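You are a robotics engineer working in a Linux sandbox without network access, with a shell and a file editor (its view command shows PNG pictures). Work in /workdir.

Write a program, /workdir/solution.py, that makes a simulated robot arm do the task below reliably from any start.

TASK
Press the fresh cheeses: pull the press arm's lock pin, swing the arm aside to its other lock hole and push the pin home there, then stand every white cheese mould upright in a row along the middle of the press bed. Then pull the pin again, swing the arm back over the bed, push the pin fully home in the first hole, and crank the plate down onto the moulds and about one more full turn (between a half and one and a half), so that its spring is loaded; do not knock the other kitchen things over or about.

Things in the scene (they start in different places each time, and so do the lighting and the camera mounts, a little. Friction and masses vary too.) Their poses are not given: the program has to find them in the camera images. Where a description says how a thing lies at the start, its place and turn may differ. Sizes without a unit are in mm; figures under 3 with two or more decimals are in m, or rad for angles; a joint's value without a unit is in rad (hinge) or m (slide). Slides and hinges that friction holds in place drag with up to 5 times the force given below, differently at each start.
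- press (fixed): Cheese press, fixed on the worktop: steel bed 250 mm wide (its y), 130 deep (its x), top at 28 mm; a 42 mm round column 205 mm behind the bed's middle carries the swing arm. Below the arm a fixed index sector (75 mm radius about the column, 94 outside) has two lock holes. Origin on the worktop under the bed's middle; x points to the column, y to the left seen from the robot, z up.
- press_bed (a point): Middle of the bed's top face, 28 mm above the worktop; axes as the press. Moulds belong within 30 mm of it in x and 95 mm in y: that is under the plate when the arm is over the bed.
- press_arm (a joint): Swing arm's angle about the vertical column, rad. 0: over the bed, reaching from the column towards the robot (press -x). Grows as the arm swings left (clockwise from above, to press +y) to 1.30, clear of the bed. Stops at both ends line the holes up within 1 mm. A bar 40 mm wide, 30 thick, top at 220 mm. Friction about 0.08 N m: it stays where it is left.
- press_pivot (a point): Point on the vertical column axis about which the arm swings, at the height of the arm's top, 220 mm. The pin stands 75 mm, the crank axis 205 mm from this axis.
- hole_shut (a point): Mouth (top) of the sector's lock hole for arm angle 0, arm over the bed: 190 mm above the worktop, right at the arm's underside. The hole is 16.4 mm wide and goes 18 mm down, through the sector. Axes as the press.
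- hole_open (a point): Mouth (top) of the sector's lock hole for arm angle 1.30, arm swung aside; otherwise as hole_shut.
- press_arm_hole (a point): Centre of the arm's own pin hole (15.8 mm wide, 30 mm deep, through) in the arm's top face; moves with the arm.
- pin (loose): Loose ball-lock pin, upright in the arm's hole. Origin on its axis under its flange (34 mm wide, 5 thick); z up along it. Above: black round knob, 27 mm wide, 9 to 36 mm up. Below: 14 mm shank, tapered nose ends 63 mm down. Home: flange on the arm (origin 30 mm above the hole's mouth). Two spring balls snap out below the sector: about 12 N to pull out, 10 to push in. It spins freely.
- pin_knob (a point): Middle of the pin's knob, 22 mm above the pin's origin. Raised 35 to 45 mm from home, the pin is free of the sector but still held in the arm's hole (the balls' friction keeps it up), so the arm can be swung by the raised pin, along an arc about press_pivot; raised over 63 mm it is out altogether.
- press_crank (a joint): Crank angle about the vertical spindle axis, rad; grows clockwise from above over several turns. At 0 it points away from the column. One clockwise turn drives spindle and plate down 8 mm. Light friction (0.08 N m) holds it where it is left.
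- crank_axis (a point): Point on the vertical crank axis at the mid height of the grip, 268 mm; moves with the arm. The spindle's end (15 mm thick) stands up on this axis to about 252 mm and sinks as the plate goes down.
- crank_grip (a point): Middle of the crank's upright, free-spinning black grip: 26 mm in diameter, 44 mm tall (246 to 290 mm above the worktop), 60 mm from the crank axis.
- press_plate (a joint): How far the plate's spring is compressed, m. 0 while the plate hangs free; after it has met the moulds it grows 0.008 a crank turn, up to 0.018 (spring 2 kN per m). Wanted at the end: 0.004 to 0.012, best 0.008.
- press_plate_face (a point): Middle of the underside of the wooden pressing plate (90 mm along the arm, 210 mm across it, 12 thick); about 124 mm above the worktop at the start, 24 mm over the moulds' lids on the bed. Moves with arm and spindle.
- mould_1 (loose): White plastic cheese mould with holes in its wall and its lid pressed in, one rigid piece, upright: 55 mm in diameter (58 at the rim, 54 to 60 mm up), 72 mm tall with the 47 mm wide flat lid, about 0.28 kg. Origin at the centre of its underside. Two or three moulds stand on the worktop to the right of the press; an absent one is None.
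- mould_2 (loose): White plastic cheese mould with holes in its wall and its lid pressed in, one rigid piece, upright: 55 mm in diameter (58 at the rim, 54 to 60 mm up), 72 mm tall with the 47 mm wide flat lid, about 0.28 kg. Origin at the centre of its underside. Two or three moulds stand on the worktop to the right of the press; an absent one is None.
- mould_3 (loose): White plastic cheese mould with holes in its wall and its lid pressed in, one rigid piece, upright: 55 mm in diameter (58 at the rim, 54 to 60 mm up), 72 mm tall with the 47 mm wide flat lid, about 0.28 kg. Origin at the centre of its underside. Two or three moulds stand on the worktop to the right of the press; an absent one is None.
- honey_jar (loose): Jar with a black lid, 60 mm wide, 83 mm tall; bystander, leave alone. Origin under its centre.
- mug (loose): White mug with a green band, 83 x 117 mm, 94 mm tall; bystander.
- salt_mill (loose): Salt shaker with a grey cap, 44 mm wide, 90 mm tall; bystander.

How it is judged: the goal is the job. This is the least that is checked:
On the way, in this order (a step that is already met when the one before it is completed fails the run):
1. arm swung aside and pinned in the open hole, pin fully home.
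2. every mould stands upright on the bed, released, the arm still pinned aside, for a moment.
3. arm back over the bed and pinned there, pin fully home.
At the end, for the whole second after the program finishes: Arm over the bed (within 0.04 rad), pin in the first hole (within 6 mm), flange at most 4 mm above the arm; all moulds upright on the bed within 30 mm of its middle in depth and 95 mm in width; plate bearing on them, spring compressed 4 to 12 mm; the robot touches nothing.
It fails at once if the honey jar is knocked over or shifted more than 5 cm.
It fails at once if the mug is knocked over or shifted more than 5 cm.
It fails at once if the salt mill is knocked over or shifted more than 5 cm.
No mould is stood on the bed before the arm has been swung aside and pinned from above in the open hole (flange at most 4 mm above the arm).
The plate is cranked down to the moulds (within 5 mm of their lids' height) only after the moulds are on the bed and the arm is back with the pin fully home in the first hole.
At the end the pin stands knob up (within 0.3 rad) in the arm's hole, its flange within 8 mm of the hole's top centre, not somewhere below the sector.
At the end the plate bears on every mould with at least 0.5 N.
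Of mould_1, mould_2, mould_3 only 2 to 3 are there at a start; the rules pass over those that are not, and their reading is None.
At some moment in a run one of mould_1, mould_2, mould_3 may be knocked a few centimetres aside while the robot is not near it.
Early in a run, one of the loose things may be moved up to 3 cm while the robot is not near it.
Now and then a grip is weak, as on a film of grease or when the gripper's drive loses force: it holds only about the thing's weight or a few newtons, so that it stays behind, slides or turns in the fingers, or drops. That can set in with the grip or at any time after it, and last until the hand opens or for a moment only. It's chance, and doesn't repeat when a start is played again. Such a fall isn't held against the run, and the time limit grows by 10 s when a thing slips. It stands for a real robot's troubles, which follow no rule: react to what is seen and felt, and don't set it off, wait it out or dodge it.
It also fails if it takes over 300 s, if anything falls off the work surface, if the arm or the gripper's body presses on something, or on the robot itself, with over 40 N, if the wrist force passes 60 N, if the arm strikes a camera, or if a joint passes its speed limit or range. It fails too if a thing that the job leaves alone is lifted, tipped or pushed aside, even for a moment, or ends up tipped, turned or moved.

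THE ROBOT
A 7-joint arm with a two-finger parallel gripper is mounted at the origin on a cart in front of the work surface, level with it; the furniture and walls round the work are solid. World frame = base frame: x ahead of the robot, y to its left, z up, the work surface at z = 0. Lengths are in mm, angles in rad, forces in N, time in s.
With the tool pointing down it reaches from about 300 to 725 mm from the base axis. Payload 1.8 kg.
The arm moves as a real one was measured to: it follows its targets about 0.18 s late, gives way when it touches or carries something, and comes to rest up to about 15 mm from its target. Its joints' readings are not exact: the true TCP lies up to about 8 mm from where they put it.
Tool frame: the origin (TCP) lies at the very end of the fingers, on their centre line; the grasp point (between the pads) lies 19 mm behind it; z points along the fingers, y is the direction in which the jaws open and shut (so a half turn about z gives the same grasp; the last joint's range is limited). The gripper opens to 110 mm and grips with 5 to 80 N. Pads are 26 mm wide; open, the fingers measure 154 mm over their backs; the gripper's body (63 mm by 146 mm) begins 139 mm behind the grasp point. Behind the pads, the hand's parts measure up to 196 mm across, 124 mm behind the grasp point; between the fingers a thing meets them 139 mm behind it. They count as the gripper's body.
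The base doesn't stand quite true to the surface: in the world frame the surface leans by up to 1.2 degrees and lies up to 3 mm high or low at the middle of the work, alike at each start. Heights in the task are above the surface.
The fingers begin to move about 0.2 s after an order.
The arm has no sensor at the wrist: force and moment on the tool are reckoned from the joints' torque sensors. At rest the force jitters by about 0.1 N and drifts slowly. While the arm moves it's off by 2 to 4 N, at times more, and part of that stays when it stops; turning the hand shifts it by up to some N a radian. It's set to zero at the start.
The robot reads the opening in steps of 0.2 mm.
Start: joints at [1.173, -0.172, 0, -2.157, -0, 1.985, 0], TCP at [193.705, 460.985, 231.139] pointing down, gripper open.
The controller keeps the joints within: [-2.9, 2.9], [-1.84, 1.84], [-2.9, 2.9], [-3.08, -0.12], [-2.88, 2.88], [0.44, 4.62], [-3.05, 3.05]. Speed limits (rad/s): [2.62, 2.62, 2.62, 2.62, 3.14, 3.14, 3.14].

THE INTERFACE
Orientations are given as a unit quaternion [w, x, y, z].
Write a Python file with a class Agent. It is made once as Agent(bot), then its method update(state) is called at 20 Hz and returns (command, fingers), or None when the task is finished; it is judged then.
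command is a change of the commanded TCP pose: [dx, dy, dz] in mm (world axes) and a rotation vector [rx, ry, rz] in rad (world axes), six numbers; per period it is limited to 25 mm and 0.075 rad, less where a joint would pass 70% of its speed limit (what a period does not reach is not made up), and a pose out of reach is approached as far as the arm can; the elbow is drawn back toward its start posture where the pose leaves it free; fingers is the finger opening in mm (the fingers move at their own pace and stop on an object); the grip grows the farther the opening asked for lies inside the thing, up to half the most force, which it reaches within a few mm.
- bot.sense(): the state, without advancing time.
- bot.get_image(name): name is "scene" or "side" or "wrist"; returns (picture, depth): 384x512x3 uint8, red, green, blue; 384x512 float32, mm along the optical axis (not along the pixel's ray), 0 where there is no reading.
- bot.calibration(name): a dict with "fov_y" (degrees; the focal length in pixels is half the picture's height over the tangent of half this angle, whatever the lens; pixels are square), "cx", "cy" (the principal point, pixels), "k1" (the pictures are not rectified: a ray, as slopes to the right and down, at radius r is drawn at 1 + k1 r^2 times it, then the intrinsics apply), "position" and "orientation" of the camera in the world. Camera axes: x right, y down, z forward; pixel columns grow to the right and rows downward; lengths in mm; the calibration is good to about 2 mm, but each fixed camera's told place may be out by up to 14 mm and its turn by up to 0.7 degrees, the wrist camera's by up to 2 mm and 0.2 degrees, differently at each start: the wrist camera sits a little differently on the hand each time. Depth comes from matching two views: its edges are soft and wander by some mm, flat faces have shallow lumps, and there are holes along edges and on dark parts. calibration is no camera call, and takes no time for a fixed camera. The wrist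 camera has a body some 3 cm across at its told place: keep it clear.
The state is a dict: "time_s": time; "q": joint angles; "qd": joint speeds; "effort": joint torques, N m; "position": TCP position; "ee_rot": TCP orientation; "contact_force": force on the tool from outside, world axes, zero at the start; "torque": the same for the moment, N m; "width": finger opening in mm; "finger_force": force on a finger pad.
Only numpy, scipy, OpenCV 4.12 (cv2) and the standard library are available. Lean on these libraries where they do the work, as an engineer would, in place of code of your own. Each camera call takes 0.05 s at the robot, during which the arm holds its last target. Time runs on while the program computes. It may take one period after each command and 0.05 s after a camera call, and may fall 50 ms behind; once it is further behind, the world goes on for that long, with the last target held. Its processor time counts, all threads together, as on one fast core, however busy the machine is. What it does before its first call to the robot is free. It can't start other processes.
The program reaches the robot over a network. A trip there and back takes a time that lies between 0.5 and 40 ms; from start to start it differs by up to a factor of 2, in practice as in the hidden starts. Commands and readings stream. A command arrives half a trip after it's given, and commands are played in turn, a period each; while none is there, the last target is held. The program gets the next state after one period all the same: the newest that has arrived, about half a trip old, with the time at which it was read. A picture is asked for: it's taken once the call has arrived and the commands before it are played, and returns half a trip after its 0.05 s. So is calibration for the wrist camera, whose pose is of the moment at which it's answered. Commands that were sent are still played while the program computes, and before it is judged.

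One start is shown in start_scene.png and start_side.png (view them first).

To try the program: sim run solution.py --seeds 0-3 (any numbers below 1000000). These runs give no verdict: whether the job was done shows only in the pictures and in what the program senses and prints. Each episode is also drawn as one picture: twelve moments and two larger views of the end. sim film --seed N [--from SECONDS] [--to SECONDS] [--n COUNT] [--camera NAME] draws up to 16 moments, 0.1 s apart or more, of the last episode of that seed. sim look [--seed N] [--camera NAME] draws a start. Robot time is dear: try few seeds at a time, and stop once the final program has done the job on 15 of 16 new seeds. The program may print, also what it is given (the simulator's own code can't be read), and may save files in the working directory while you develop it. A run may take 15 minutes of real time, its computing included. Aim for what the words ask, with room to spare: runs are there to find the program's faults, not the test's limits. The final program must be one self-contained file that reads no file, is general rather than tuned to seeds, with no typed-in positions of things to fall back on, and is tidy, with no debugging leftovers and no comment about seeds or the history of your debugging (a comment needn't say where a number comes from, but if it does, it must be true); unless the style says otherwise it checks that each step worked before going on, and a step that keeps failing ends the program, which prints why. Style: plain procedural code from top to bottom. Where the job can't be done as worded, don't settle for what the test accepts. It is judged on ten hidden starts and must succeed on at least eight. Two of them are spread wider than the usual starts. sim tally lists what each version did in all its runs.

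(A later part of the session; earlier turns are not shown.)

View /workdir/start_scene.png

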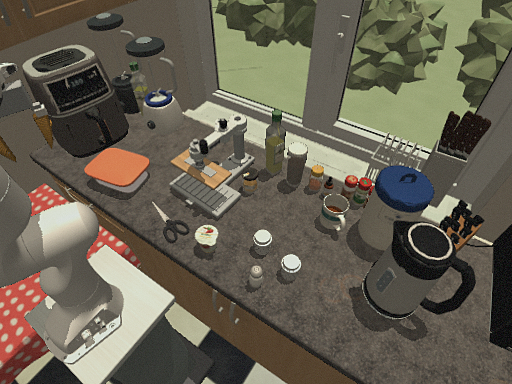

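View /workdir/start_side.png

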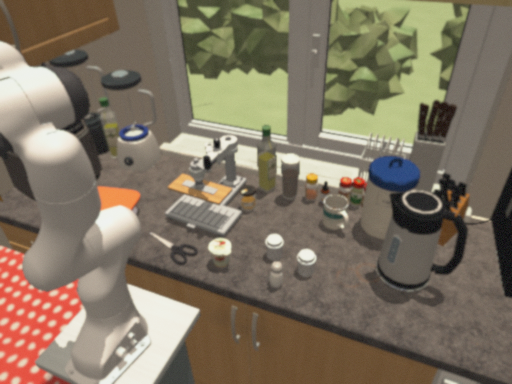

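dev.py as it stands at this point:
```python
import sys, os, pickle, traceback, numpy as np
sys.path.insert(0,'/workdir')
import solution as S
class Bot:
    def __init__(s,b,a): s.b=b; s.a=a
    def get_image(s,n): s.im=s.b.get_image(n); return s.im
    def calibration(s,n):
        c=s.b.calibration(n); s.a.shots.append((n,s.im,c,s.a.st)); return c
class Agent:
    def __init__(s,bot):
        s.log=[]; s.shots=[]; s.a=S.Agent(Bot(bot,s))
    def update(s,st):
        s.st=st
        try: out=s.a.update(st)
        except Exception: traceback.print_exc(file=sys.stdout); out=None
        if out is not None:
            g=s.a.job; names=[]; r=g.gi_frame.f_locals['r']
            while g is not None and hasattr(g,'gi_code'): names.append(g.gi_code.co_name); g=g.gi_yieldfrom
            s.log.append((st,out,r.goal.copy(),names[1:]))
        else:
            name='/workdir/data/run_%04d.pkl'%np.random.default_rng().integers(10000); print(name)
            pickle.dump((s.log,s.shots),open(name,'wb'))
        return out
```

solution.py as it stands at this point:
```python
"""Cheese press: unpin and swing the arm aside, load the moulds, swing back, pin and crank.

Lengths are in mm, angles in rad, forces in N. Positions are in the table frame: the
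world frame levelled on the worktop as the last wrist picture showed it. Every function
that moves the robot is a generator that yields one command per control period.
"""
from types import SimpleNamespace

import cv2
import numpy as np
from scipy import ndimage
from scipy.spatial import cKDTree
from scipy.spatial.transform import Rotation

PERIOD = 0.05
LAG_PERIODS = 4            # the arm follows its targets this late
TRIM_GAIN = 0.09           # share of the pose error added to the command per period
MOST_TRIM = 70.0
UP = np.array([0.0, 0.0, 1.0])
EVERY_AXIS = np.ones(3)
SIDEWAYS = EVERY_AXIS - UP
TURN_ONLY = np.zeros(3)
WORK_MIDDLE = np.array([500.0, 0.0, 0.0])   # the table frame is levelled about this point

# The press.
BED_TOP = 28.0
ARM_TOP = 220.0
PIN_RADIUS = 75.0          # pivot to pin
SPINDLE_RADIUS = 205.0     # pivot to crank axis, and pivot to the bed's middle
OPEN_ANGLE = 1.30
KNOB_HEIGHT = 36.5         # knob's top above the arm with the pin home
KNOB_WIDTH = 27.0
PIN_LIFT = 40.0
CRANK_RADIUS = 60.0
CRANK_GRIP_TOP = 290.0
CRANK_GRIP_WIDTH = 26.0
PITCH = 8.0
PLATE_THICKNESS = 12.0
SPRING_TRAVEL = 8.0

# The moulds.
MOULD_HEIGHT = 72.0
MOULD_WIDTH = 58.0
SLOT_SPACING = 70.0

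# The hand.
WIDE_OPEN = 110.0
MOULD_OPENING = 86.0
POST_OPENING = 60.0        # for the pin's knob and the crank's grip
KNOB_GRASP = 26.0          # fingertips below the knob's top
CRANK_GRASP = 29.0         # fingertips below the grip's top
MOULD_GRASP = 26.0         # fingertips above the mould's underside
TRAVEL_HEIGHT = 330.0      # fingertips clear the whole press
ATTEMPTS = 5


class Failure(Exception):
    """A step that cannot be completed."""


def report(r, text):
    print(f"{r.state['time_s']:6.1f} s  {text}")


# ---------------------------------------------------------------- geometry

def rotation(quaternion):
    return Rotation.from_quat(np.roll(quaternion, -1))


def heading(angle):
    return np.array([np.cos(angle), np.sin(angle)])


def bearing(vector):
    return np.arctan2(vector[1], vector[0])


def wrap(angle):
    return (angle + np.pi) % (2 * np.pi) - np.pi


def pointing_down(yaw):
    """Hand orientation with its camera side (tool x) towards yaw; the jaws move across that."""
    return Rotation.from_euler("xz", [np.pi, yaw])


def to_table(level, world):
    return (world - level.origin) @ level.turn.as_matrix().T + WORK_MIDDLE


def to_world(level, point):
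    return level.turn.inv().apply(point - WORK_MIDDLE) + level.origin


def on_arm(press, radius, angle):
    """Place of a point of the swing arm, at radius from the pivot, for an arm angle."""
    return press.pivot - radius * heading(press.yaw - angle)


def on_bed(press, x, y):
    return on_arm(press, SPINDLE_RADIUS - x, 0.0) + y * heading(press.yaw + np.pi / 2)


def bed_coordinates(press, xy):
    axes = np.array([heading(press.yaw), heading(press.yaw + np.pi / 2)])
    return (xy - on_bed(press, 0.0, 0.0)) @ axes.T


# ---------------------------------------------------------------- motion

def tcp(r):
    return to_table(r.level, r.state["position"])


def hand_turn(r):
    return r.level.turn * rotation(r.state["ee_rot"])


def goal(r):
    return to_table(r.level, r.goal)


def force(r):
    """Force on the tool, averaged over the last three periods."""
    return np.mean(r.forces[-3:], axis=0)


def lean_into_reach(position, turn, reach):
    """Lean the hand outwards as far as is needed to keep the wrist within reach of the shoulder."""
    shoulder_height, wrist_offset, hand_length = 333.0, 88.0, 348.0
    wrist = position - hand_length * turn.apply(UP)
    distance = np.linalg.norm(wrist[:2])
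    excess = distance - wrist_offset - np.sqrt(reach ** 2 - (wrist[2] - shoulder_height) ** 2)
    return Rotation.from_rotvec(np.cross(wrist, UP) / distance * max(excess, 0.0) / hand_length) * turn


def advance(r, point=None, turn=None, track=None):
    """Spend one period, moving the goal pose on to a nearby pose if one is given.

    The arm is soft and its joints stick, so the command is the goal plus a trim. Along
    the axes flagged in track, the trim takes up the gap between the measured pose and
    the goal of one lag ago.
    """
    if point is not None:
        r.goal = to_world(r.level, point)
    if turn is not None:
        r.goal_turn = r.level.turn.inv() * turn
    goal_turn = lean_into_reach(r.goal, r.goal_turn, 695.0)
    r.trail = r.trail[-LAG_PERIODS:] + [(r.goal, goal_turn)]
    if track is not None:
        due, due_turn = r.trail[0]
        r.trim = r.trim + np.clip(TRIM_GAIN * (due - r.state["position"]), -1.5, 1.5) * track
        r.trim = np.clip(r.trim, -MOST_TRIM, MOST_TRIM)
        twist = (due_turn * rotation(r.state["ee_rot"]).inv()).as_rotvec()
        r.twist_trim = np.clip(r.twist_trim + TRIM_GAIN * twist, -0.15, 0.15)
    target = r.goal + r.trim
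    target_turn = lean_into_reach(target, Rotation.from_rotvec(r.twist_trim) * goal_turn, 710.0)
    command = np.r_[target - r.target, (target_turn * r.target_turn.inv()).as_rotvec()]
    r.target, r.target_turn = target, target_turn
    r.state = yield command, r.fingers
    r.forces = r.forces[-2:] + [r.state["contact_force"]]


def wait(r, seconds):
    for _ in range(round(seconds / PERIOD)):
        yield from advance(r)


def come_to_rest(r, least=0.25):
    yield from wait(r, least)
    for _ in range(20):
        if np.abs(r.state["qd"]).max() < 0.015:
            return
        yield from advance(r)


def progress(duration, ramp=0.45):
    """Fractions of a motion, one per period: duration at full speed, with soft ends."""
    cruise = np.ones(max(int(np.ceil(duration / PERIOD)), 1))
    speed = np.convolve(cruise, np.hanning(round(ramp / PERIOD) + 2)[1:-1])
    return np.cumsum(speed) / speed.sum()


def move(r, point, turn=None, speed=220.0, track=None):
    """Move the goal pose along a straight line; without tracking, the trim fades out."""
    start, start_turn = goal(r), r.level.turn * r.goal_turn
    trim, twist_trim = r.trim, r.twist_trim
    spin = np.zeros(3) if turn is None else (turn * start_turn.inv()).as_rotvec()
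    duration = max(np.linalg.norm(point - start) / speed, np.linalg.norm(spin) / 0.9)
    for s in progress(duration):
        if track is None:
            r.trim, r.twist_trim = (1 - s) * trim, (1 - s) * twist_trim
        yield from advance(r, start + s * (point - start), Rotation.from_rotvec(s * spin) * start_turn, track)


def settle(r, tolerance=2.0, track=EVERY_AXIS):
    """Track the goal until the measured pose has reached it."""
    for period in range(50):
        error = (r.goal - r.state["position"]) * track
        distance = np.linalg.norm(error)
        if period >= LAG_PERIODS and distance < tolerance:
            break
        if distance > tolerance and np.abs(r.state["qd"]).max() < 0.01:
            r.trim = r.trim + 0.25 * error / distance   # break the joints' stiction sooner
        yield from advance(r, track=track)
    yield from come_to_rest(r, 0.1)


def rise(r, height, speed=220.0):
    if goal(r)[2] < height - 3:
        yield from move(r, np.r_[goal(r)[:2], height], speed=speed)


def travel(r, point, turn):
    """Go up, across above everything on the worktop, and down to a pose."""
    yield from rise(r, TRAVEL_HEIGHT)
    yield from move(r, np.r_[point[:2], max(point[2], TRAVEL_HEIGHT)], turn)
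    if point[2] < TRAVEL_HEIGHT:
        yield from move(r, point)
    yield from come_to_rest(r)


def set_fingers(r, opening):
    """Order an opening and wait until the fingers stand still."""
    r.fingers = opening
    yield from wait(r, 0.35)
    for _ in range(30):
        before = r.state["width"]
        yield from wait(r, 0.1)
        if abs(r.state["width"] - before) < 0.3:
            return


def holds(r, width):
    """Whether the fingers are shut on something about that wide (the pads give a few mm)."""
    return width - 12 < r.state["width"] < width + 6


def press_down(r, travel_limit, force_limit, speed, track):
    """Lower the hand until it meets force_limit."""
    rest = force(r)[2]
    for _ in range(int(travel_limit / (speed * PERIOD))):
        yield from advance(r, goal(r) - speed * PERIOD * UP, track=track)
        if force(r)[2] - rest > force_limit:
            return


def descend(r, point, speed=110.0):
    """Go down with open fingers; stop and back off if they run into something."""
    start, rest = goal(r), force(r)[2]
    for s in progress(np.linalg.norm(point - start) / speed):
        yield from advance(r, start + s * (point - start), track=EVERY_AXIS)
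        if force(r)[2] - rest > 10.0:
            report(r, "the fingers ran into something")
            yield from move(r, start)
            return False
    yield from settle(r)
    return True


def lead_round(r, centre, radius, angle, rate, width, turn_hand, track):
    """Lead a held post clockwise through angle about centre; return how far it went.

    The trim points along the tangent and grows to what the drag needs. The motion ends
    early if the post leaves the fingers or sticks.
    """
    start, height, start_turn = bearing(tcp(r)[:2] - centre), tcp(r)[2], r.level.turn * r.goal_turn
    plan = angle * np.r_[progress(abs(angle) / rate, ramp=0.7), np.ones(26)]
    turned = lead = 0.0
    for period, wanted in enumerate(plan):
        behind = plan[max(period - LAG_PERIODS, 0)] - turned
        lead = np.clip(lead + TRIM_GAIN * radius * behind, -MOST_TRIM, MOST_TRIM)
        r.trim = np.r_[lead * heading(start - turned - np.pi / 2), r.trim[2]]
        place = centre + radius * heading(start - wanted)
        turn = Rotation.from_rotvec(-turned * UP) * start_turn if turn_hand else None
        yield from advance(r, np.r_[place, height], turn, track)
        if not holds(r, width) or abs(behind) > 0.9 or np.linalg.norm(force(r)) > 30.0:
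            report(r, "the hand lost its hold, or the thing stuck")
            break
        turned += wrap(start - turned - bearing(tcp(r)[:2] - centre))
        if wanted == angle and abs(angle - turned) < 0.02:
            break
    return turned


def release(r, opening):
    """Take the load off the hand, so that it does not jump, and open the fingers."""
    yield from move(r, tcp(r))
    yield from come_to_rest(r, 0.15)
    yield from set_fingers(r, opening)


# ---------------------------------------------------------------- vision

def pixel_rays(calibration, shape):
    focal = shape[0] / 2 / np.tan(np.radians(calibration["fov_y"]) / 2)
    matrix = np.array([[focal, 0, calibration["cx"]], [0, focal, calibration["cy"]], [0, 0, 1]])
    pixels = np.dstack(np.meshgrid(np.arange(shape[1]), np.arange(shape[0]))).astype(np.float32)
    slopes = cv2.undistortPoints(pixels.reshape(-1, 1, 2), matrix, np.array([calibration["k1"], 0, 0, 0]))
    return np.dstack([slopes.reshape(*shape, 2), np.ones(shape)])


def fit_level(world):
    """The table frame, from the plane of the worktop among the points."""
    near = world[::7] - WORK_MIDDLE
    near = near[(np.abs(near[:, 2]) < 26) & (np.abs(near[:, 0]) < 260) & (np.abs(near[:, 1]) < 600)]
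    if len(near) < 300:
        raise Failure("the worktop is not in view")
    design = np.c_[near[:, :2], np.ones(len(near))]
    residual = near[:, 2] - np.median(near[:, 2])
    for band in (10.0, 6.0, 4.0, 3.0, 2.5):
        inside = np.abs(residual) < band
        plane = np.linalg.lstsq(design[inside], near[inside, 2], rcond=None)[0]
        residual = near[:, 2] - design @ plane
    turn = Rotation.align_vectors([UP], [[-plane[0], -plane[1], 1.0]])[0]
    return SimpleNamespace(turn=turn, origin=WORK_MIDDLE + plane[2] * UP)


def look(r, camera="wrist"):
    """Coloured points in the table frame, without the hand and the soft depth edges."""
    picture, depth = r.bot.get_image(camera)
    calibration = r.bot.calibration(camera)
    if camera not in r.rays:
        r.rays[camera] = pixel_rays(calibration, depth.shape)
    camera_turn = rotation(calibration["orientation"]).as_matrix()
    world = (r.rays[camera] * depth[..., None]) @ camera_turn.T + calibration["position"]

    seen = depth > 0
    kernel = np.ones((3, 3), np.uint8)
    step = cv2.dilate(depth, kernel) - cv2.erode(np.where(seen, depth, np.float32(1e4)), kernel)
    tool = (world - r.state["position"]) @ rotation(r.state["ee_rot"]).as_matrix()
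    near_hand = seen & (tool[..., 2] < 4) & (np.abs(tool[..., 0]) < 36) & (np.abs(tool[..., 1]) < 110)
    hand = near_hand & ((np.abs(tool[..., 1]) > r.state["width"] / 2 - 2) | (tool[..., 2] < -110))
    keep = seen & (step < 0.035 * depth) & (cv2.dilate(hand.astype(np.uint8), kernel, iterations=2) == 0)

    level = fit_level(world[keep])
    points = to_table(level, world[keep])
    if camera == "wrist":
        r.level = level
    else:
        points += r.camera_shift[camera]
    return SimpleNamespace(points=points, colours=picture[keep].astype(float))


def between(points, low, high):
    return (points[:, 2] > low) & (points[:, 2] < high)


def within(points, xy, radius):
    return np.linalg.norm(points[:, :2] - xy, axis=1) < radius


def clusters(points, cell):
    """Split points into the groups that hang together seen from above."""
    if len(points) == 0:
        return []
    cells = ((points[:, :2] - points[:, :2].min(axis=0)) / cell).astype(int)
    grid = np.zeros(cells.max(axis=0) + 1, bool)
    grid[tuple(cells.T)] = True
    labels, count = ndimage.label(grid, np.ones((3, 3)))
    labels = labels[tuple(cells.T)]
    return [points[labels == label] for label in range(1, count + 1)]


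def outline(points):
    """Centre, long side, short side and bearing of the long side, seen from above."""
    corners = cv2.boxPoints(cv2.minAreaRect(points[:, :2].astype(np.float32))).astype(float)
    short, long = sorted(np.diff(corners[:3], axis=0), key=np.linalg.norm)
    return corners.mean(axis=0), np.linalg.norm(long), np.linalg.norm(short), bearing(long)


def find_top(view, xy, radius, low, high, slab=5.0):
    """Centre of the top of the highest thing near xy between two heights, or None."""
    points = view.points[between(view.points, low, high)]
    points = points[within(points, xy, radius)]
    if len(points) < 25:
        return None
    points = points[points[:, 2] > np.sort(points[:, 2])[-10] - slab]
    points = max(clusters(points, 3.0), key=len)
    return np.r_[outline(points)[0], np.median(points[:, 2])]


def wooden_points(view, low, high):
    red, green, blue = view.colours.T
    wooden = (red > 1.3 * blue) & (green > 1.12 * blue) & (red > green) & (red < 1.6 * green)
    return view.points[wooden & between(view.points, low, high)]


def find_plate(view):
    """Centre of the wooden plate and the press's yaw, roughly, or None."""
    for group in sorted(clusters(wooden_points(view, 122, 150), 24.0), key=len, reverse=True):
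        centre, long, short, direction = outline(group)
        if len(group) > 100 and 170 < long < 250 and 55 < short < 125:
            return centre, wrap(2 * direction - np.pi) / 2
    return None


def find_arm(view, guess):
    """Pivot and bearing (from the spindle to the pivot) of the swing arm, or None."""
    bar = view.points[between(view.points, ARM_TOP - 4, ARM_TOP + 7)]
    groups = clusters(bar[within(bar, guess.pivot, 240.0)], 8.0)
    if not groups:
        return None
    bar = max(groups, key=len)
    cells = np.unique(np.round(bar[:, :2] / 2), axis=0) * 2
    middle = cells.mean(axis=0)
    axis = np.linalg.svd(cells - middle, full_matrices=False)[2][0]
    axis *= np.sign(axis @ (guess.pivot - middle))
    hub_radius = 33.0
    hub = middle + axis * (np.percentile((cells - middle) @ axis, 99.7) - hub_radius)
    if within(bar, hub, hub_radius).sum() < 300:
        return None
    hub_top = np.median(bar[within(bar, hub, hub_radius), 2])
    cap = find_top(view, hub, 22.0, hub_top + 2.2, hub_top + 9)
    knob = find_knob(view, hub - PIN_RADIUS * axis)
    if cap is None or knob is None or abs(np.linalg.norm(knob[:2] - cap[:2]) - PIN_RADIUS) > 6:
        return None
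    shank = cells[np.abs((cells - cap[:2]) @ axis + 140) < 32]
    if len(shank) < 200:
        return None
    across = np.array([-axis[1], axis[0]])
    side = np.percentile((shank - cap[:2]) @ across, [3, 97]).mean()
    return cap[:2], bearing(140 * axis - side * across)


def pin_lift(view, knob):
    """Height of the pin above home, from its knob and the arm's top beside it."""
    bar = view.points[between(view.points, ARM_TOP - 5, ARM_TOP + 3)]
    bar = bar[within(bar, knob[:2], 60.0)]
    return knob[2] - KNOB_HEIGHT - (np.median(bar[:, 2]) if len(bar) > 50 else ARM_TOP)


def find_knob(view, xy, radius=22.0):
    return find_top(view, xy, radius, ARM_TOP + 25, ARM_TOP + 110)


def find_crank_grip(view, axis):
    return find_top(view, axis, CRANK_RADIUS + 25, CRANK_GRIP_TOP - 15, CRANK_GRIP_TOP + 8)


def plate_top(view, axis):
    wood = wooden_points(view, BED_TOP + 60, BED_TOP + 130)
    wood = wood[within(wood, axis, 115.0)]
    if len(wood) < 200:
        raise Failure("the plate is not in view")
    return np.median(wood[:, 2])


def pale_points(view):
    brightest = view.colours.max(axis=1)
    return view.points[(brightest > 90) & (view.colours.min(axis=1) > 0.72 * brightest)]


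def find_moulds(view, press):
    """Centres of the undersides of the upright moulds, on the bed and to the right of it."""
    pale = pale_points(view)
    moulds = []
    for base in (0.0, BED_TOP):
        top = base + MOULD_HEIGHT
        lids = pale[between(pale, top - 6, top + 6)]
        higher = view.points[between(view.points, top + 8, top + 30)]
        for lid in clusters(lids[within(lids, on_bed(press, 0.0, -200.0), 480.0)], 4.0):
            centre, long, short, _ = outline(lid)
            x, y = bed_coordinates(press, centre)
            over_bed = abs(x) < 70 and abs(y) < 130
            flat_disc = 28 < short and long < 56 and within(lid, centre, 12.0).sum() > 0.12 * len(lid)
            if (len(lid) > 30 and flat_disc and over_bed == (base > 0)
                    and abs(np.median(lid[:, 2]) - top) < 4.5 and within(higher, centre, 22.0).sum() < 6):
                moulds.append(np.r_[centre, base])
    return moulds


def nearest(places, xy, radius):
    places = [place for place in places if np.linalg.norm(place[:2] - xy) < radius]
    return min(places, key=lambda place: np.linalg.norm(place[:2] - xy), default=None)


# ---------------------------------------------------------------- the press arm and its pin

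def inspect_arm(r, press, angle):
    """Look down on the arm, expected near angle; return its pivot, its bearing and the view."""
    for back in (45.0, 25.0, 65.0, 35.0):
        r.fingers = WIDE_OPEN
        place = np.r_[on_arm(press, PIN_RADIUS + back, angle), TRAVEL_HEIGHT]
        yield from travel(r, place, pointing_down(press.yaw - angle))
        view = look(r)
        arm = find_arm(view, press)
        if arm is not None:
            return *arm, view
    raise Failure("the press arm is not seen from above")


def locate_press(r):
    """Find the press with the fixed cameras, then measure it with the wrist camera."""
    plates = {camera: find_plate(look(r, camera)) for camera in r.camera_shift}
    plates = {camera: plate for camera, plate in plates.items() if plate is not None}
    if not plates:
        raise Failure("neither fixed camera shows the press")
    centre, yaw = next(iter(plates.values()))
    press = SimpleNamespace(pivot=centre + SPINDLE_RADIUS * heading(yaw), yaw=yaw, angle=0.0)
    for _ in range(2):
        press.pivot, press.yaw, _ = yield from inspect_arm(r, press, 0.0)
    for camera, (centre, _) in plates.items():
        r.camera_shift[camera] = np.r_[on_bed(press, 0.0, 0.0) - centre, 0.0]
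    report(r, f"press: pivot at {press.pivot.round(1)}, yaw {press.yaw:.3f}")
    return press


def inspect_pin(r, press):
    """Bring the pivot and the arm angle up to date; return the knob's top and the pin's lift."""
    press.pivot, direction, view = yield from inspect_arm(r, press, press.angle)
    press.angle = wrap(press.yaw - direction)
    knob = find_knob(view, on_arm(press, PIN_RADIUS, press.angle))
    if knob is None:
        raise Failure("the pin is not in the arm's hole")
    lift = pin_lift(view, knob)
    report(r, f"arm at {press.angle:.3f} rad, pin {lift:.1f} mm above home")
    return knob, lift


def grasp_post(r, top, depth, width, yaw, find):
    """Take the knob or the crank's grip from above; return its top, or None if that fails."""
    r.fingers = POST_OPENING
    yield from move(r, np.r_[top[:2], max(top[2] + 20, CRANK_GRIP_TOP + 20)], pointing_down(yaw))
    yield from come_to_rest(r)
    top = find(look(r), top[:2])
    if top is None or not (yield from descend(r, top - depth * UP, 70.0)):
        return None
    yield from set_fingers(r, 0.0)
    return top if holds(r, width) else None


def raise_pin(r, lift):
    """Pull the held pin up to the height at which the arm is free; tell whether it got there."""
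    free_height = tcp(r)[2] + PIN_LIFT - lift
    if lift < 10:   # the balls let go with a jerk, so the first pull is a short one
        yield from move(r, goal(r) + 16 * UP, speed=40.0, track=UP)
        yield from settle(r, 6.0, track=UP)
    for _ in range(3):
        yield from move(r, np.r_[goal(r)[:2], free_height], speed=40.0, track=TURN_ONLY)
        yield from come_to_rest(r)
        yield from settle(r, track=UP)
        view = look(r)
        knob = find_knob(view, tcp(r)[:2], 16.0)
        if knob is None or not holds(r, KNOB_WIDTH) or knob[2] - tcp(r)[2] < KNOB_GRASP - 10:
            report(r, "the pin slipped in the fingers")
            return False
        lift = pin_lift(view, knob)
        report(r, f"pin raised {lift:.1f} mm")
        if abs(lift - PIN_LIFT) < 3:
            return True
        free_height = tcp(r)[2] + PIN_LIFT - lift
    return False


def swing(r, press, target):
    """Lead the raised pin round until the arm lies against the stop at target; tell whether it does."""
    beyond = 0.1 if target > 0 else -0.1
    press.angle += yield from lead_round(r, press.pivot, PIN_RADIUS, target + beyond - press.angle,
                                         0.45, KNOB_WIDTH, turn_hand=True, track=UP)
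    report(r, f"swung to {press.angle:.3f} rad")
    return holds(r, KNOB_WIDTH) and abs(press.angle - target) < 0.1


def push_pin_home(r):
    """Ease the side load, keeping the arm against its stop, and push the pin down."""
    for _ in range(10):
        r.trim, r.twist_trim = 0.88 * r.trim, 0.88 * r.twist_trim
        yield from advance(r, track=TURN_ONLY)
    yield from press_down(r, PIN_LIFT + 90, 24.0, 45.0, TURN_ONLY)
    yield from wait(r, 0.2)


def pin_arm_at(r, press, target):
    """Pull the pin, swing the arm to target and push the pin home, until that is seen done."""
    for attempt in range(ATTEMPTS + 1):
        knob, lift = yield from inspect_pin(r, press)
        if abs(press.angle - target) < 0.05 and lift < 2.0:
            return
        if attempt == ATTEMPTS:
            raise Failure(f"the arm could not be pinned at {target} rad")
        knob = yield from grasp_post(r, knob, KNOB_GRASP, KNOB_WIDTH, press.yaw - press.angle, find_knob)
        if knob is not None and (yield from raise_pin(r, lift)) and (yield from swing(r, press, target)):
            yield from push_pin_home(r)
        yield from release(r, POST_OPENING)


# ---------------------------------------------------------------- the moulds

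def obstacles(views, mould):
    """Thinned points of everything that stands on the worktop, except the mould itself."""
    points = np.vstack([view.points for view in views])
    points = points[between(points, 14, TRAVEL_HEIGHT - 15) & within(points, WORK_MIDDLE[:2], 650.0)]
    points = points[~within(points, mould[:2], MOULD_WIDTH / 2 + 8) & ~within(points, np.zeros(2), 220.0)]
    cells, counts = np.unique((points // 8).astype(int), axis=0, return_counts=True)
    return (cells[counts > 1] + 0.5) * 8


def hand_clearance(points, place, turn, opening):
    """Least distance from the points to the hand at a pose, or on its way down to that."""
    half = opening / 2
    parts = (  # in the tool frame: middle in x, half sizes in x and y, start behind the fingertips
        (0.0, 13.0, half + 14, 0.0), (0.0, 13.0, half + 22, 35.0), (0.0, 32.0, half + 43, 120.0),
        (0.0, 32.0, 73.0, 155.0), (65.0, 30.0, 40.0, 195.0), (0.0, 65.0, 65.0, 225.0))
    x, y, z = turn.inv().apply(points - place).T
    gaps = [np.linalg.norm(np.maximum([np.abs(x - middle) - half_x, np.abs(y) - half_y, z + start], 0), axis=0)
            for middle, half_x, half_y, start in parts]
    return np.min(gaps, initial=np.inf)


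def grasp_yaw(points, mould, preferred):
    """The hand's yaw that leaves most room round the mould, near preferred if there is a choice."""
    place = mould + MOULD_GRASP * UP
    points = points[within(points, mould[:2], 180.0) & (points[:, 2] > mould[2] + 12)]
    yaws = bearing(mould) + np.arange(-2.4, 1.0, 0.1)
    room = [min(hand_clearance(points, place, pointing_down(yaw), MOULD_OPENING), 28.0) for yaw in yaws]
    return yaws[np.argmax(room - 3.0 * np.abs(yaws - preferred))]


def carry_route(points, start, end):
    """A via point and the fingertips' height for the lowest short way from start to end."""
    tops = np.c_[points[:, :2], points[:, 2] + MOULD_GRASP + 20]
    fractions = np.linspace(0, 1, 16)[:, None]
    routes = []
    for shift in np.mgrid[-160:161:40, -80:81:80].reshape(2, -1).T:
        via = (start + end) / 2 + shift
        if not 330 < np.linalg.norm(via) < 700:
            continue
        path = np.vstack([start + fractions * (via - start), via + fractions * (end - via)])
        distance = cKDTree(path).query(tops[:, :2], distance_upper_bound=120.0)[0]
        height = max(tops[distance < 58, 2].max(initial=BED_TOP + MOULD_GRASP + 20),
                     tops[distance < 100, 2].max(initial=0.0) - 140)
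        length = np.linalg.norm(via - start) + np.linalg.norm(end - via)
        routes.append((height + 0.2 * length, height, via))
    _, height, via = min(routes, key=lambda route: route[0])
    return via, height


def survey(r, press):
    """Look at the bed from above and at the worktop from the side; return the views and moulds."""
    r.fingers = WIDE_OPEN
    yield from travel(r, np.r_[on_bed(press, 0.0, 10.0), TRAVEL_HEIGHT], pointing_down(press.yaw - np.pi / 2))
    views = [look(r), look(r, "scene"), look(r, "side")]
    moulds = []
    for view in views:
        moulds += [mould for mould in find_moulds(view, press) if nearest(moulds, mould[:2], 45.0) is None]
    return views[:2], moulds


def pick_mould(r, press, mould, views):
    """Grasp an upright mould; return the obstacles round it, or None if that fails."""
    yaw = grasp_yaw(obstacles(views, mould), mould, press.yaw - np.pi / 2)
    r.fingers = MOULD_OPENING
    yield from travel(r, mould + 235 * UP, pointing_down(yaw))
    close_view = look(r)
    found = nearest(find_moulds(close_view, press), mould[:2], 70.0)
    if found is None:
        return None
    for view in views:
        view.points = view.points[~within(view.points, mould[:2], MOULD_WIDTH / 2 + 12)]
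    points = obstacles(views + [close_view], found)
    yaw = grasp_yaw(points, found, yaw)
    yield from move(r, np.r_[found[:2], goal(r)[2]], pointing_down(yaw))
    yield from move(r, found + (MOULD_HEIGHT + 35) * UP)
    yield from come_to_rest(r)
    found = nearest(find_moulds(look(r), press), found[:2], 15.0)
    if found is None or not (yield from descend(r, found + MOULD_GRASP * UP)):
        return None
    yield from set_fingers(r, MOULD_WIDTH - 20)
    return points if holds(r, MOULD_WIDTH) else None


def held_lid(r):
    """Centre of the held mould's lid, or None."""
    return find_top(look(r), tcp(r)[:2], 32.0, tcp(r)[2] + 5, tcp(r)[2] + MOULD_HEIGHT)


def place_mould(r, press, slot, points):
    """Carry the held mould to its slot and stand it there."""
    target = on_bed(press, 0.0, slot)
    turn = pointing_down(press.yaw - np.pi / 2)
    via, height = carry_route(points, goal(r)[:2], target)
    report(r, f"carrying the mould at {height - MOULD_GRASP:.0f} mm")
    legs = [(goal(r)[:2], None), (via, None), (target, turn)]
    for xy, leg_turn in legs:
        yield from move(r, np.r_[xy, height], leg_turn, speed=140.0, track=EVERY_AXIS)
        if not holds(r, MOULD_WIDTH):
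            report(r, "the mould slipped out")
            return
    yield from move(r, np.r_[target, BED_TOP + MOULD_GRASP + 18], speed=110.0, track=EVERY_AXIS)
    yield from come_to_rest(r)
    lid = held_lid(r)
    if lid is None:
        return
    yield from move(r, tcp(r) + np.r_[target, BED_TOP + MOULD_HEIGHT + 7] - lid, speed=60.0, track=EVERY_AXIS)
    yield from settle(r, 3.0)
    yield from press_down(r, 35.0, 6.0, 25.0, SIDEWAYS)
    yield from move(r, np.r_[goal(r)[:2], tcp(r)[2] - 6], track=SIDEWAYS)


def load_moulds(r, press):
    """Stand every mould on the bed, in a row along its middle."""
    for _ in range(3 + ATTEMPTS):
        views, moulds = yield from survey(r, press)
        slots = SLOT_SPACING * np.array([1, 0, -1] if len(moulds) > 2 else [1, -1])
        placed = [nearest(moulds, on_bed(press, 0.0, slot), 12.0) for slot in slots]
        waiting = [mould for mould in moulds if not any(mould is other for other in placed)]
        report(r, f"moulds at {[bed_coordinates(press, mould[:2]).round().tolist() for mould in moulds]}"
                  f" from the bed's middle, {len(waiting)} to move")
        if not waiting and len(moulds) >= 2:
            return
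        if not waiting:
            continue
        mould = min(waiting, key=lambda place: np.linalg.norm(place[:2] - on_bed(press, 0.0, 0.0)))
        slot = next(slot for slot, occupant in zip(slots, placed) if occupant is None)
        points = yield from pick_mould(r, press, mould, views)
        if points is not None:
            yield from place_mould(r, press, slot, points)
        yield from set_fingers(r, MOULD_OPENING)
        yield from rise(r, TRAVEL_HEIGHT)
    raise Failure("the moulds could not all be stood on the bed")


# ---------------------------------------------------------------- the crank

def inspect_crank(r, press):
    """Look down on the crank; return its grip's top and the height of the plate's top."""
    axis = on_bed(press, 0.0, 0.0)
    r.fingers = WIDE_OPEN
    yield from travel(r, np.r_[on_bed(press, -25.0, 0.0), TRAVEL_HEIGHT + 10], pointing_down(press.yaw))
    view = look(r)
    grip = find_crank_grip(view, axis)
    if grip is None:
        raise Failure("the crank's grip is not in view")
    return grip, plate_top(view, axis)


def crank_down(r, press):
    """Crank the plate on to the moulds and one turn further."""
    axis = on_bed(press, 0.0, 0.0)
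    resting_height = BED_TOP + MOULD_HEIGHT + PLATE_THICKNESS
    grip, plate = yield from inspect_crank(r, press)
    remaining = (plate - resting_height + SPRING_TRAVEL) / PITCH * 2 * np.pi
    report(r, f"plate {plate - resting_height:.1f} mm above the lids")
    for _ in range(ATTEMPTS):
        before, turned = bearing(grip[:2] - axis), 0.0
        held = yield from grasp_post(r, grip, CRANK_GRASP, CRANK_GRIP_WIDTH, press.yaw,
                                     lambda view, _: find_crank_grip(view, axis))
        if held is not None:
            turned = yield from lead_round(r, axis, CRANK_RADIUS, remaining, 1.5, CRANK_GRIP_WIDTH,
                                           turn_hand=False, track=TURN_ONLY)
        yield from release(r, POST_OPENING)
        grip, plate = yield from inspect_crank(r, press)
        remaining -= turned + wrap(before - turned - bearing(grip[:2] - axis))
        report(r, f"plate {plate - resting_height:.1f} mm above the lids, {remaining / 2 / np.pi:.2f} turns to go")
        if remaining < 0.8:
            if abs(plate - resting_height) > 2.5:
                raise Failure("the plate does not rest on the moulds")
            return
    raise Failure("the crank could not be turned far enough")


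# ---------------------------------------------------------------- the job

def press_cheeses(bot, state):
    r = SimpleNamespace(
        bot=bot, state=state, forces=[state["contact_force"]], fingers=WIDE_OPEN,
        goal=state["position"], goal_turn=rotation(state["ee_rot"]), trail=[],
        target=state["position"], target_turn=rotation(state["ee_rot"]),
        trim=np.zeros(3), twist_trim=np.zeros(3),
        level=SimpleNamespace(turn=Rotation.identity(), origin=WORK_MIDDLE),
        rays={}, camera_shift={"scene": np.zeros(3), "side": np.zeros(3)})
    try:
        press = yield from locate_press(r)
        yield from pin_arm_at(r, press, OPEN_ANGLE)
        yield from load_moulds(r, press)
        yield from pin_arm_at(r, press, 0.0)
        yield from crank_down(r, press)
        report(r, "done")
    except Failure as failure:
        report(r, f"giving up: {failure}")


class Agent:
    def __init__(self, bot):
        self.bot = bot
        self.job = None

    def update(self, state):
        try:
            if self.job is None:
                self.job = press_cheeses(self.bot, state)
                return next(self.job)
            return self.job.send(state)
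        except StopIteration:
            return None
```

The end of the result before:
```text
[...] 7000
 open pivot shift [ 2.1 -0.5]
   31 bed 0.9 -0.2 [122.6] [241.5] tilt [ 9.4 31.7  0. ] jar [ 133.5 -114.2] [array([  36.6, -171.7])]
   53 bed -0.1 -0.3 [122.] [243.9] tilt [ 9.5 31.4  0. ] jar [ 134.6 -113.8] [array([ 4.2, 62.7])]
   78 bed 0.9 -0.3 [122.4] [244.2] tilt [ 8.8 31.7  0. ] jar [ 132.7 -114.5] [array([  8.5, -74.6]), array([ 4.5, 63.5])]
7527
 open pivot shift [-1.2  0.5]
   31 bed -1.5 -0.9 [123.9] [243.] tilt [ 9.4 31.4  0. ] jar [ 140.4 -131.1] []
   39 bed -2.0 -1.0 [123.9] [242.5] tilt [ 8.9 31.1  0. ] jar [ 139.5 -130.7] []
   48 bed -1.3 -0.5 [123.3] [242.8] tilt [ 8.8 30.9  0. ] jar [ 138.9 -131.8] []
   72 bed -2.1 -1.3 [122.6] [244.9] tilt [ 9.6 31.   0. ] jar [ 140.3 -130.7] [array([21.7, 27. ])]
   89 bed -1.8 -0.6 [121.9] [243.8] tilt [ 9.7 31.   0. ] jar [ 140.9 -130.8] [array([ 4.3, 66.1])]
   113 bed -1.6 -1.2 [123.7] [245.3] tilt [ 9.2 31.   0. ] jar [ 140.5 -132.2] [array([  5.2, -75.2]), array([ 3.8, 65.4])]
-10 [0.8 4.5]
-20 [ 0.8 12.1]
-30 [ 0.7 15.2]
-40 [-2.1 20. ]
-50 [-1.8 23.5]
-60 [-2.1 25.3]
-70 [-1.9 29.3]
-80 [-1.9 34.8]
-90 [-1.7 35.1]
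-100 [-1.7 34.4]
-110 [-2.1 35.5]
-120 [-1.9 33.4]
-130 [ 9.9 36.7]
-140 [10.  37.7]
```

```bash
cd /workdir; cp solution.py data/v2.py; python3 - <<'E'
s=open('solution.py').read()
def rep(a,b):
    global s
    assert s.count(a)==1,(s.count(a),a)
    s=s.replace(a,b)
def block(a,b,new):
    global s
    i=s.index(a); j=s.index(b,i); s=s[:i]+new+s[j:]

block('def on_bed(','# ---------------------------------------------------------------- motion','''def bed_axes(press):
    return np.array([heading(press.yaw), heading(press.yaw + np.pi / 2)])


def on_bed(press, x, y):
    return press.bed + np.array([x, y]) @ bed_axes(press)


def bed_coordinates(press, xy):
    return (xy - press.bed) @ bed_axes(press).T


def ground_height(press, xy):
    return BED_TOP if (np.abs(bed_coordinates(press, xy)) < BED_HALF_SIZE).all() else 0.0


''')
rep("BED_TOP = 28.0\n","BED_TOP = 28.0\nBED_HALF_SIZE = np.array([65.0, 125.0])\n")
rep('''speed=220.0, track=None):
    """Move the goal pose along a straight line; without tracking, the trim fades out."""''','''speed=220.0, track=None, guard=None):
    """Move the goal pose along a straight line; without tracking, the trim fades out.

    Stops early, and returns False, once guard(r) no longer holds.
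    """''')
rep('''Rotation.from_rotvec(s * spin) * start_turn, track)
''','''Rotation.from_rotvec(s * spin) * start_turn, track)
        if guard is not None and not guard(r):
            return False
    return True
''')
block('def descend(','def lead_round(','''def descend(r, point, speed):
    """Go down with open fingers; back off and return False if they run into something."""
    start, rest = goal(r), force(r)[2]
    if not (yield from move(r, point, speed=speed, track=EVERY_AXIS, guard=lambda r: force(r)[2] - rest < 9.0)):
        report(r, "the fingers ran into something")
        yield from move(r, start)
        return False
    yield from settle(r)
    return True


''')
rep('''def press_down(''','''def grips_mould(r):
    return holds(r, MOULD_WIDTH) and r.state["finger_force"] > 15.0


def press_down(''')
rep('''def rise(r, height, speed=220.0):
    if goal(r)[2] < height - 3:
        yield from move(r, np.r_[goal(r)[:2], height], speed=speed)
''','''def rise(r):
    """Go straight up to the travel height, with care as long as the fingers are among things."""
    if goal(r)[2] < CLUTTER_HEIGHT - 10:
        yield from move(r, np.r_[goal(r)[:2], CLUTTER_HEIGHT], speed=100.0, track=EVERY_AXIS)
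    if goal(r)[2] < TRAVEL_HEIGHT - 3:
        yield from move(r, np.r_[goal(r)[:2], TRAVEL_HEIGHT])
''')
rep("    yield from rise(r, TRAVEL_HEIGHT)\n    yield from move","    yield from rise(r)\n    yield from move")
rep('''MOULD_OPENING = 86.0
''','''MOULD_OPENINGS = (86.0, 76.0, 68.0)   # the first where there is room
''')
rep('''MOULD_GRASP = 26.0         # fingertips above the mould's underside
''','''MOULD_GRASPS = (26.0, 36.0, 46.0)     # fingertips above the mould's underside, likewise
CLUTTER_HEIGHT = 115.0     # fingertips clear the moulds and the small things round them
''')
block('def pale_points(','def nearest(','''def is_pale(view):
    brightest = view.colours.max(axis=1)
    return (brightest > 60) & (view.colours.min(axis=1) > 0.72 * brightest)


def in_work_area(points, press):
    """On the bed or to the right of it, and within the robot's reach."""
    return within(points, np.zeros(2), 760.0) & (bed_coordinates(press, points[:, :2])[:, 1] < 170)


def find_moulds(view, press):
    """Centres of the undersides of the upright moulds, known by their plain white lids."""
    area = in_work_area(view.points, press) & between(view.points, 60, 130)
    points, pale = view.points[area], is_pale(view)[area]
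    moulds = []
    for base in (0.0, BED_TOP):
        top = base + MOULD_HEIGHT
        level = between(points, top - 6, top + 6)
        foreign = points[(level & ~pale) | between(points, top + 8, top + 30)]
        for lid in clusters(points[level & pale], 4.0):
            centre, long, short, _ = outline(lid)
            disc = len(lid) > 30 and 28 < short and long < 56 and within(lid, centre, 12.0).mean() > 0.12
            if (disc and ground_height(press, centre) == base and abs(np.median(lid[:, 2]) - top) < 4.5
                    and within(foreign, centre, 20.0).sum() < 0.04 * len(lid)):
                moulds.append(np.r_[centre, base])
    return moulds


''')
rep('''    for camera, (centre, _) in plates.items():
        r.camera_shift[camera] = np.r_[on_bed(press, 0.0, 0.0) - centre, 0.0]''','''    press.bed = on_arm(press, SPINDLE_RADIUS, 0.0)
    for camera, (centre, _) in plates.items():
        r.camera_shift[camera] = np.r_[press.bed - centre, 0.0]''')
block('def raise_pin(','def swing(','''def raise_pin(r, lift):
    """Pull the held pin up to the height at which the arm is free; tell whether it got there."""
    for _ in range(3):
        free_height = tcp(r)[2] + PIN_LIFT - lift
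        yield from move(r, np.r_[goal(r)[:2], free_height], speed=45.0, track=TURN_ONLY)
        yield from wait(r, 0.2)
        for _ in range(30):   # creep on by what the soft arm has given way
            missing = free_height - tcp(r)[2]
            if abs(missing) < 2.5:
                break
            yield from advance(r, goal(r) + 0.6 * np.sign(missing) * UP, track=TURN_ONLY)
        yield from come_to_rest(r)
        view = look(r)
        knob = find_knob(view, tcp(r)[:2], 16.0)
        if knob is None or not holds(r, KNOB_WIDTH) or knob[2] - tcp(r)[2] < KNOB_GRASP - 10:
            report(r, "the pin slipped in the fingers")
            return False
        lift = pin_lift(view, knob)
        report(r, f"pin raised {lift:.1f} mm")
        if abs(lift - PIN_LIFT) < 4:
            return True
    return False


''')
block('def obstacles(','# ---------------------------------------------------------------- the crank','''def obstacles(views):
    """Thinned points of everything that stands on the worktop."""
    points = np.vstack([view.points for view in views])
    points = points[between(points, 14, TRAVEL_HEIGHT - 15) & within(points, WORK_MIDDLE[:2], 750.0)]
    points = points[~within(points, np.zeros(2), 220.0)]
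    size = (2048, 2048, 128)
    cells = np.ravel_multi_index((points // 5).astype(int).T + [[1024], [1024], [0]], size)
    cells = np.transpose(np.unravel_index(np.unique(cells), size)) - [1024, 1024, 0]
    cells = (cells + 0.5) * 5
    return cells[cKDTree(cells).query(cells, k=4)[0][:, -1] < 11]   # without stray points


def without(points, mould, radius=MOULD_WIDTH / 2 + 8):
    """The points, less those of the mould at that place."""
    return points[~(within(points, mould[:2], radius) & between(points, mould[2] + 4, mould[2] + 85))]


def hand_clearance(points, place, yaw, opening):
    """Least distance from the points to the hand, pointing down at place or on its way there."""
    half = opening / 2
    parts = np.array([  # in the tool frame: middle in x, half sizes in x and y, height above the fingertips
        (0, 13, half + 14, 0), (0, 13, half + 22, 25), (0, 13, half + 30, 50), (0, 13, half + 37, 72),
        (0, 32, half + 43, 120), (0, 32, 73, 155), (65, 30, 40, 195), (0, 65, 65, 225)])
    middle, half_x, half_y, height = parts.T[:, :, None]
    x, y, z = pointing_down(yaw).inv().apply(points - place).T
    gaps = np.array([np.abs(x - middle) - half_x, np.abs(y) - half_y, z + height])
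    distance = np.linalg.norm(np.maximum(gaps, 0), axis=0) + np.minimum(gaps.max(axis=0), 0)
    return distance.min(initial=np.inf)


def plan_grasp(points, mould, yaws, preferred):
    """The yaw, opening and fingertip height that leave enough room, or the most, round a mould."""
    points = points[within(points, mould[:2], 105.0) | (within(points, mould[:2], 140.0) & (points[:, 2] > 120))]
    grasps = []
    for opening in MOULD_OPENINGS:
        for height in MOULD_GRASPS:
            for yaw in yaws:
                room = hand_clearance(points, mould + height * UP, yaw, opening)
                score = min(room, 22.0) + 0.25 * opening - 0.2 * height - 2.0 * abs(yaw - preferred)
                grasps.append(SimpleNamespace(score=score, room=room, yaw=yaw, opening=opening, height=height))
    return max(grasps, key=lambda grasp: grasp.score)


def carry_route(points, start, end):
    """The lowest short way for a held mould: a via point, its underside's height, spots on the way."""
    fractions = np.linspace(0, 1, 16)[:, None]
    routes = []
    for shift in np.mgrid[-160:161:40, -80:81:80].reshape(2, -1).T:
        via = (start + end) / 2 + shift
        if shift.any() and not 330 < np.linalg.norm(via) < 700:
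            continue
        path = np.vstack([start + fractions * (via - start), via + fractions * (end - via)])
        distance = cKDTree(path).query(points[:, :2], distance_upper_bound=120.0)[0]
        height = 20 + max(points[distance < 62, 2].max(initial=BED_TOP),   # under the mould and the fingers
                          points[distance < 100, 2].max(initial=0.0) - 130)   # under the hand's wide parts
        length = np.linalg.norm(via - start) + np.linalg.norm(end - via)
        routes.append((height + 0.2 * length, via, height, path))
    return min(routes, key=lambda route: route[0])[1:]


def survey(r, press):
    """Look at the bed from above, and at the worktop with the fixed cameras."""
    r.fingers = WIDE_OPEN
    yield from travel(r, np.r_[on_bed(press, 0.0, 10.0), TRAVEL_HEIGHT], pointing_down(press.yaw - np.pi / 2))
    return [look(r), look(r, "scene"), look(r, "side")]


def look_closely(r, press, mould, points):
    """Hover over a mould's place, with the hand turned for grasping it; return the view and the yaw."""
    yaws = bearing(mould) + np.arange(-2.4, 1.0, 0.15)
    yaw = plan_grasp(without(points, mould, 45.0), mould, yaws, press.yaw - np.pi / 2).yaw
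    r.fingers = MOULD_OPENINGS[0]
    yield from travel(r, mould + 235 * UP, pointing_down(yaw))
    return look(r), yaw


def merge(points, view, mould):
    """The obstacles, with the low ones round the mould taken from a close view instead."""
    stale = within(points, mould[:2], 95.0) & (points[:, 2] < 105)
    return np.vstack([points[~stale], obstacles([view])])


def grasp_mould(r, mould, grasp, find):
    """Come down on a mould as planned, checking its place on the way; tell whether it is held."""
    report(r, f"grasp with {grasp.room:.0f} mm of room, {grasp.opening:.0f} mm open, {grasp.height:.0f} mm up")
    r.fingers = grasp.opening
    yield from move(r, np.r_[mould[:2], goal(r)[2]], pointing_down(grasp.yaw))
    yield from move(r, np.r_[mould[:2], max(mould[2] + MOULD_HEIGHT + 35, CLUTTER_HEIGHT)])
    tight = grasp.room < 15 or grasp.opening < MOULD_OPENINGS[0]
    yield from settle(r) if tight else come_to_rest(r)
    mould = nearest(find(look(r)), mould[:2], 12.0)
    if mould is None or not (yield from descend(r, mould[:3] + grasp.height * UP, 35.0 if tight else 80.0)):
        return False
    yield from set_fingers(r, MOULD_WIDTH - 14)
    return grips_mould(r)


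def set_down(r, xy, ground):
    """Stand the held mould on the ground at xy, going by where its lid is seen in the hand."""
    yield from come_to_rest(r)
    lid = find_top(look(r), tcp(r)[:2], 32.0, tcp(r)[2], tcp(r)[2] + MOULD_HEIGHT)
    if lid is None or not holds(r, MOULD_WIDTH):
        report(r, "the mould slipped out")
        return
    place = tcp(r) + np.r_[xy, ground + MOULD_HEIGHT + 10] - lid
    yield from move(r, place, speed=60.0, track=EVERY_AXIS)
    yield from settle(r, 2.0, SIDEWAYS)
    yield from press_down(r, 40.0, 6.0, 25.0, SIDEWAYS)
    yield from move(r, np.r_[goal(r)[:2], tcp(r)[2] - 6], track=SIDEWAYS)


def carry_mould(r, press, target, points):
    """Carry the held mould to target on the bed; if the grip goes weak, stand it on the nearest free spot."""
    start = goal(r)
    via, height, path = carry_route(points, start[:2], target)
    height += start[2] - ground_height(press, start[:2])
    for xy, turn in ((start[:2], None), (via, None), (target, pointing_down(press.yaw - np.pi / 2))):
        if not (yield from move(r, np.r_[xy, height], turn, 140.0, EVERY_AXIS, guard=grips_mould)):
            report(r, "the grip on the mould is weak")
            free = [spot for spot in path if not within(points, spot, 70.0).any()] + [start[:2], target]
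            target = nearest(free, goal(r)[:2], np.inf)
            if holds(r, MOULD_WIDTH):
                yield from move(r, np.r_[target, goal(r)[2]], speed=140.0, track=EVERY_AXIS,
                                guard=lambda r: holds(r, MOULD_WIDTH))
            break
    yield from set_down(r, target, ground_height(press, target))


def move_mould(r, press, mould, target, points):
    """Take the upright mould to target on the bed; return False if a close look shows none."""
    view, yaw = yield from look_closely(r, press, mould, points)
    found = nearest(find_moulds(view, press), mould[:2], 30.0)
    if found is None:
        return False
    points = without(merge(points, view, mould), found)
    grasp = plan_grasp(points, found, bearing(found) + np.arange(-2.4, 1.0, 0.1), yaw)
    if (yield from grasp_mould(r, found, grasp, lambda view: find_moulds(view, press))):
        yield from carry_mould(r, press, target, points)
    yield from set_fingers(r, grasp.opening)
    return True


def load_moulds(r, press):
    """Stand every mould on the bed, in a row along its middle; return the row as last seen."""
    count, false_alarms = 2, []
    for _ in range(3 + ATTEMPTS):
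        views = yield from survey(r, press)
        moulds = find_moulds(views[0], press)
        for view in views[1:]:
            moulds += [mould for mould in find_moulds(view, press)
                       if nearest(moulds + false_alarms, mould[:2], 40.0) is None]
        count = min(max(count, len(moulds)), 3)
        slots = [on_bed(press, 0.0, SLOT_SPACING * side) for side in ((1, 0, -1) if count == 3 else (1, -1))]
        placed = [nearest(moulds, slot, 15.0) for slot in slots]
        free = [slot for slot, mould in zip(slots, placed) if mould is None]
        waiting = [mould for mould in moulds if not any(mould is other for other in placed)]
        report(r, f"moulds at {[bed_coordinates(press, mould[:2]).round().tolist() for mould in moulds]}"
                  f" from the bed's middle, {len(free)} to go")
        if not free:
            return SimpleNamespace(moulds=placed, view=views[1])
        if waiting:
            mould = nearest(waiting, press.bed, np.inf)
            if not (yield from move_mould(r, press, mould, free[0], obstacles(views[:2]))):
                report(r, "no mould there after all")
                false_alarms.append(mould)
                count = max(count - 1, 2)
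    raise Failure("the moulds could not all be stood on the bed")


def row_undisturbed(r, press, row):
    """Whether the moulds' walls, seen under the plate by the scene camera, are where they were."""
    walls = []
    for view in (row.view, look(r, "scene")):
        points = view.points[between(view.points, BED_TOP + 10, BED_TOP + 50)]
        walls.append(points[(np.abs(bed_coordinates(press, points[:, :2])) < BED_HALF_SIZE).all(axis=1)])
    before, now = walls
    unmoved = now[cKDTree(before).query(now)[0] < 6.0]
    shares = [within(unmoved, mould[:2], 38.0).sum() / max(within(before, mould[:2], 38.0).sum(), 1)
              for mould in row.moulds]
    report(r, f"walls {np.round(shares, 2)} stray {1 - len(unmoved) / len(now):.2f} of {len(now)}")
    return min(shares) > 0.3 and len(unmoved) > 0.85 * len(now)


''')
rep('''    """Look down on the crank; return its grip's top and the height of the plate's top."""
    axis = on_bed(press, 0.0, 0.0)
''','''    """Look down on the crank; return its grip's top and the height of the plate's top."""
    axis = on_arm(press, SPINDLE_RADIUS, 0.0)
''')
rep('''    axis = on_bed(press, 0.0, 0.0)
''','''    axis = on_arm(press, SPINDLE_RADIUS, 0.0)
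''')
rep('''        yield from pin_arm_at(r, press, OPEN_ANGLE)
        yield from load_moulds(r, press)
        yield from pin_arm_at(r, press, 0.0)
        yield from crank_down(r, press)
''','''        for _ in range(2):
            yield from pin_arm_at(r, press, OPEN_ANGLE)
            row = yield from load_moulds(r, press)
            yield from pin_arm_at(r, press, 0.0)
            if row_undisturbed(r, press, row):
                break
            report(r, "a mould has been knocked out of the row")
        else:
            raise Failure("the moulds do not stay in their row")
        yield from crank_down(r, press)
        if not row_undisturbed(r, press, row):
            raise Failure("a mould moved while the plate was cranked down")
''')
open('solution.py','w').write(s)
E
cat > topple.py <<'E'
import sys
sys.path.insert(0,'/workdir')
import numpy as np, solution as S, dev
from scipy.spatial.transform import Rotation
def tip(r,press,mould,a,views):
    yield from S.look_closely(r,press,mould,S.obstacles(views[:2]))
    m=S.nearest(S.find_moulds(S.look(r),press),mould[:2],40)
    g=S.SimpleNamespace(room=20,opening=86.,height=46.,yaw=a)
    yield from S.grasp_mould(r,m,g,lambda v:S.find_moulds(v,press))
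    t=Rotation.from_rotvec(0.85*np.r_[S.heading(a+np.pi/2),0])*S.pointing_down(a)
    yield from S.move(r,m+100*S.UP); yield from S.move(r,m+100*S.UP,t); yield from S.move(r,m+62*S.UP,speed=50,track=S.EVERY_AXIS)
    yield from S.set_fingers(r,110); yield from S.wait(r,1); yield from S.move(r,m+235*S.UP); yield from S.move(r,m+235*S.UP,S.pointing_down(a))
    yield from S.come_to_rest(r); S.look(r)
    yield from S.move(r,m+115*S.UP); yield from S.come_to_rest(r); S.look(r)
def pin(r,press,target):
    views=yield from S.survey(r,press)
    ms=S.find_moulds(views[1],press); print(ms)
    for m,a in zip(ms,(-2.4,-1.9,1.3)):
        yield from tip(r,press,m,a,views)
    yield from S.survey(r,press)
    raise S.Failure('end of test')
S.pin_arm_at=pin
Agent=dev.Agent
E
sim run dev.py --seeds 3 & sim run topple.py --seeds 5; wait
```

```text
seed 5: ran (61.31 s, 0.27 s of it while the program computed)
  peaks (forces smoothed over 0.04 s; joint_speed as a share of its limit): {'wrist_N': 5.11, 'joint_speed': 0.34}
  printed:
       7.0 s  press: pivot at [729.4  40.7], yaw -0.072
    [array([ 397.51739502, -444.56231689,    0.        ]), array([ 453.47769165, -242.07244873,    0.        ])]
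      14.9 s  grasp with 20 mm of room, 86 mm open, 46 mm up
      37.7 s  grasp with 20 mm of room, 86 mm open, 46 mm up
      59.7 s  giving up: end of test
    /workdir/data/run_4230.pkl
seed 5 drawn, picture: /workdir/pics/film_14_5.png
1 run
seed 3: ran (88.81 s, 1.18 s of it while the program computed)
  peaks (forces smoothed over 0.04 s; joint_speed as a share of its limit): {'wrist_N': 30.05, 'joint_speed': 0.33}
  printed:
       7.7 s  press: pivot at [702.9  10.8], yaw 0.021
       9.5 s  arm at -0.008 rad, pin 0.5 mm above home
      16.8 s  pin raised 41.5 mm
      21.9 s  swung to 1.343 rad
      28.0 s  arm at 1.303 rad, pin 0.6 mm above home
      29.9 s  moulds at [[115.0, -172.0], [22.0, -314.0]] from the bed's middle, 2 to go
      33.8 s  grasp with 23 mm of room, 86 mm open, 26 mm up
      50.9 s  moulds at [[22.0, -313.0]] from the bed's middle, 2 to go
      55.2 s  grasp with 76 mm of room, 86 mm open, 26 mm up
      75.6 s  moulds at [[7.0, 64.0]] from the bed's middle, 1 to go
      76.6 s  moulds at [[8.0, 64.0]] from the bed's middle, 1 to go
      77.5 s  moulds at [[8.0, 64.0], [-166.0, -151.0]] from the bed's middle, 1 to go
      81.5 s  no mould there after all
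      84.3 s  moulds at [[8.0, 64.0]] from the bed's middle, 1 to go
      86.2 s  moulds at [[7.0, 64.0]] from the bed's middle, 1 to go
      87.2 s  moulds at [[7.0, 64.0]] from the bed's middle, 1 to go
      87.2 s  giving up: the moulds could not all be stood on the bed
    /workdir/data/run_7839.pkl
seed 3 drawn, picture: /workdir/pics/film_15_3.png
1 run
```

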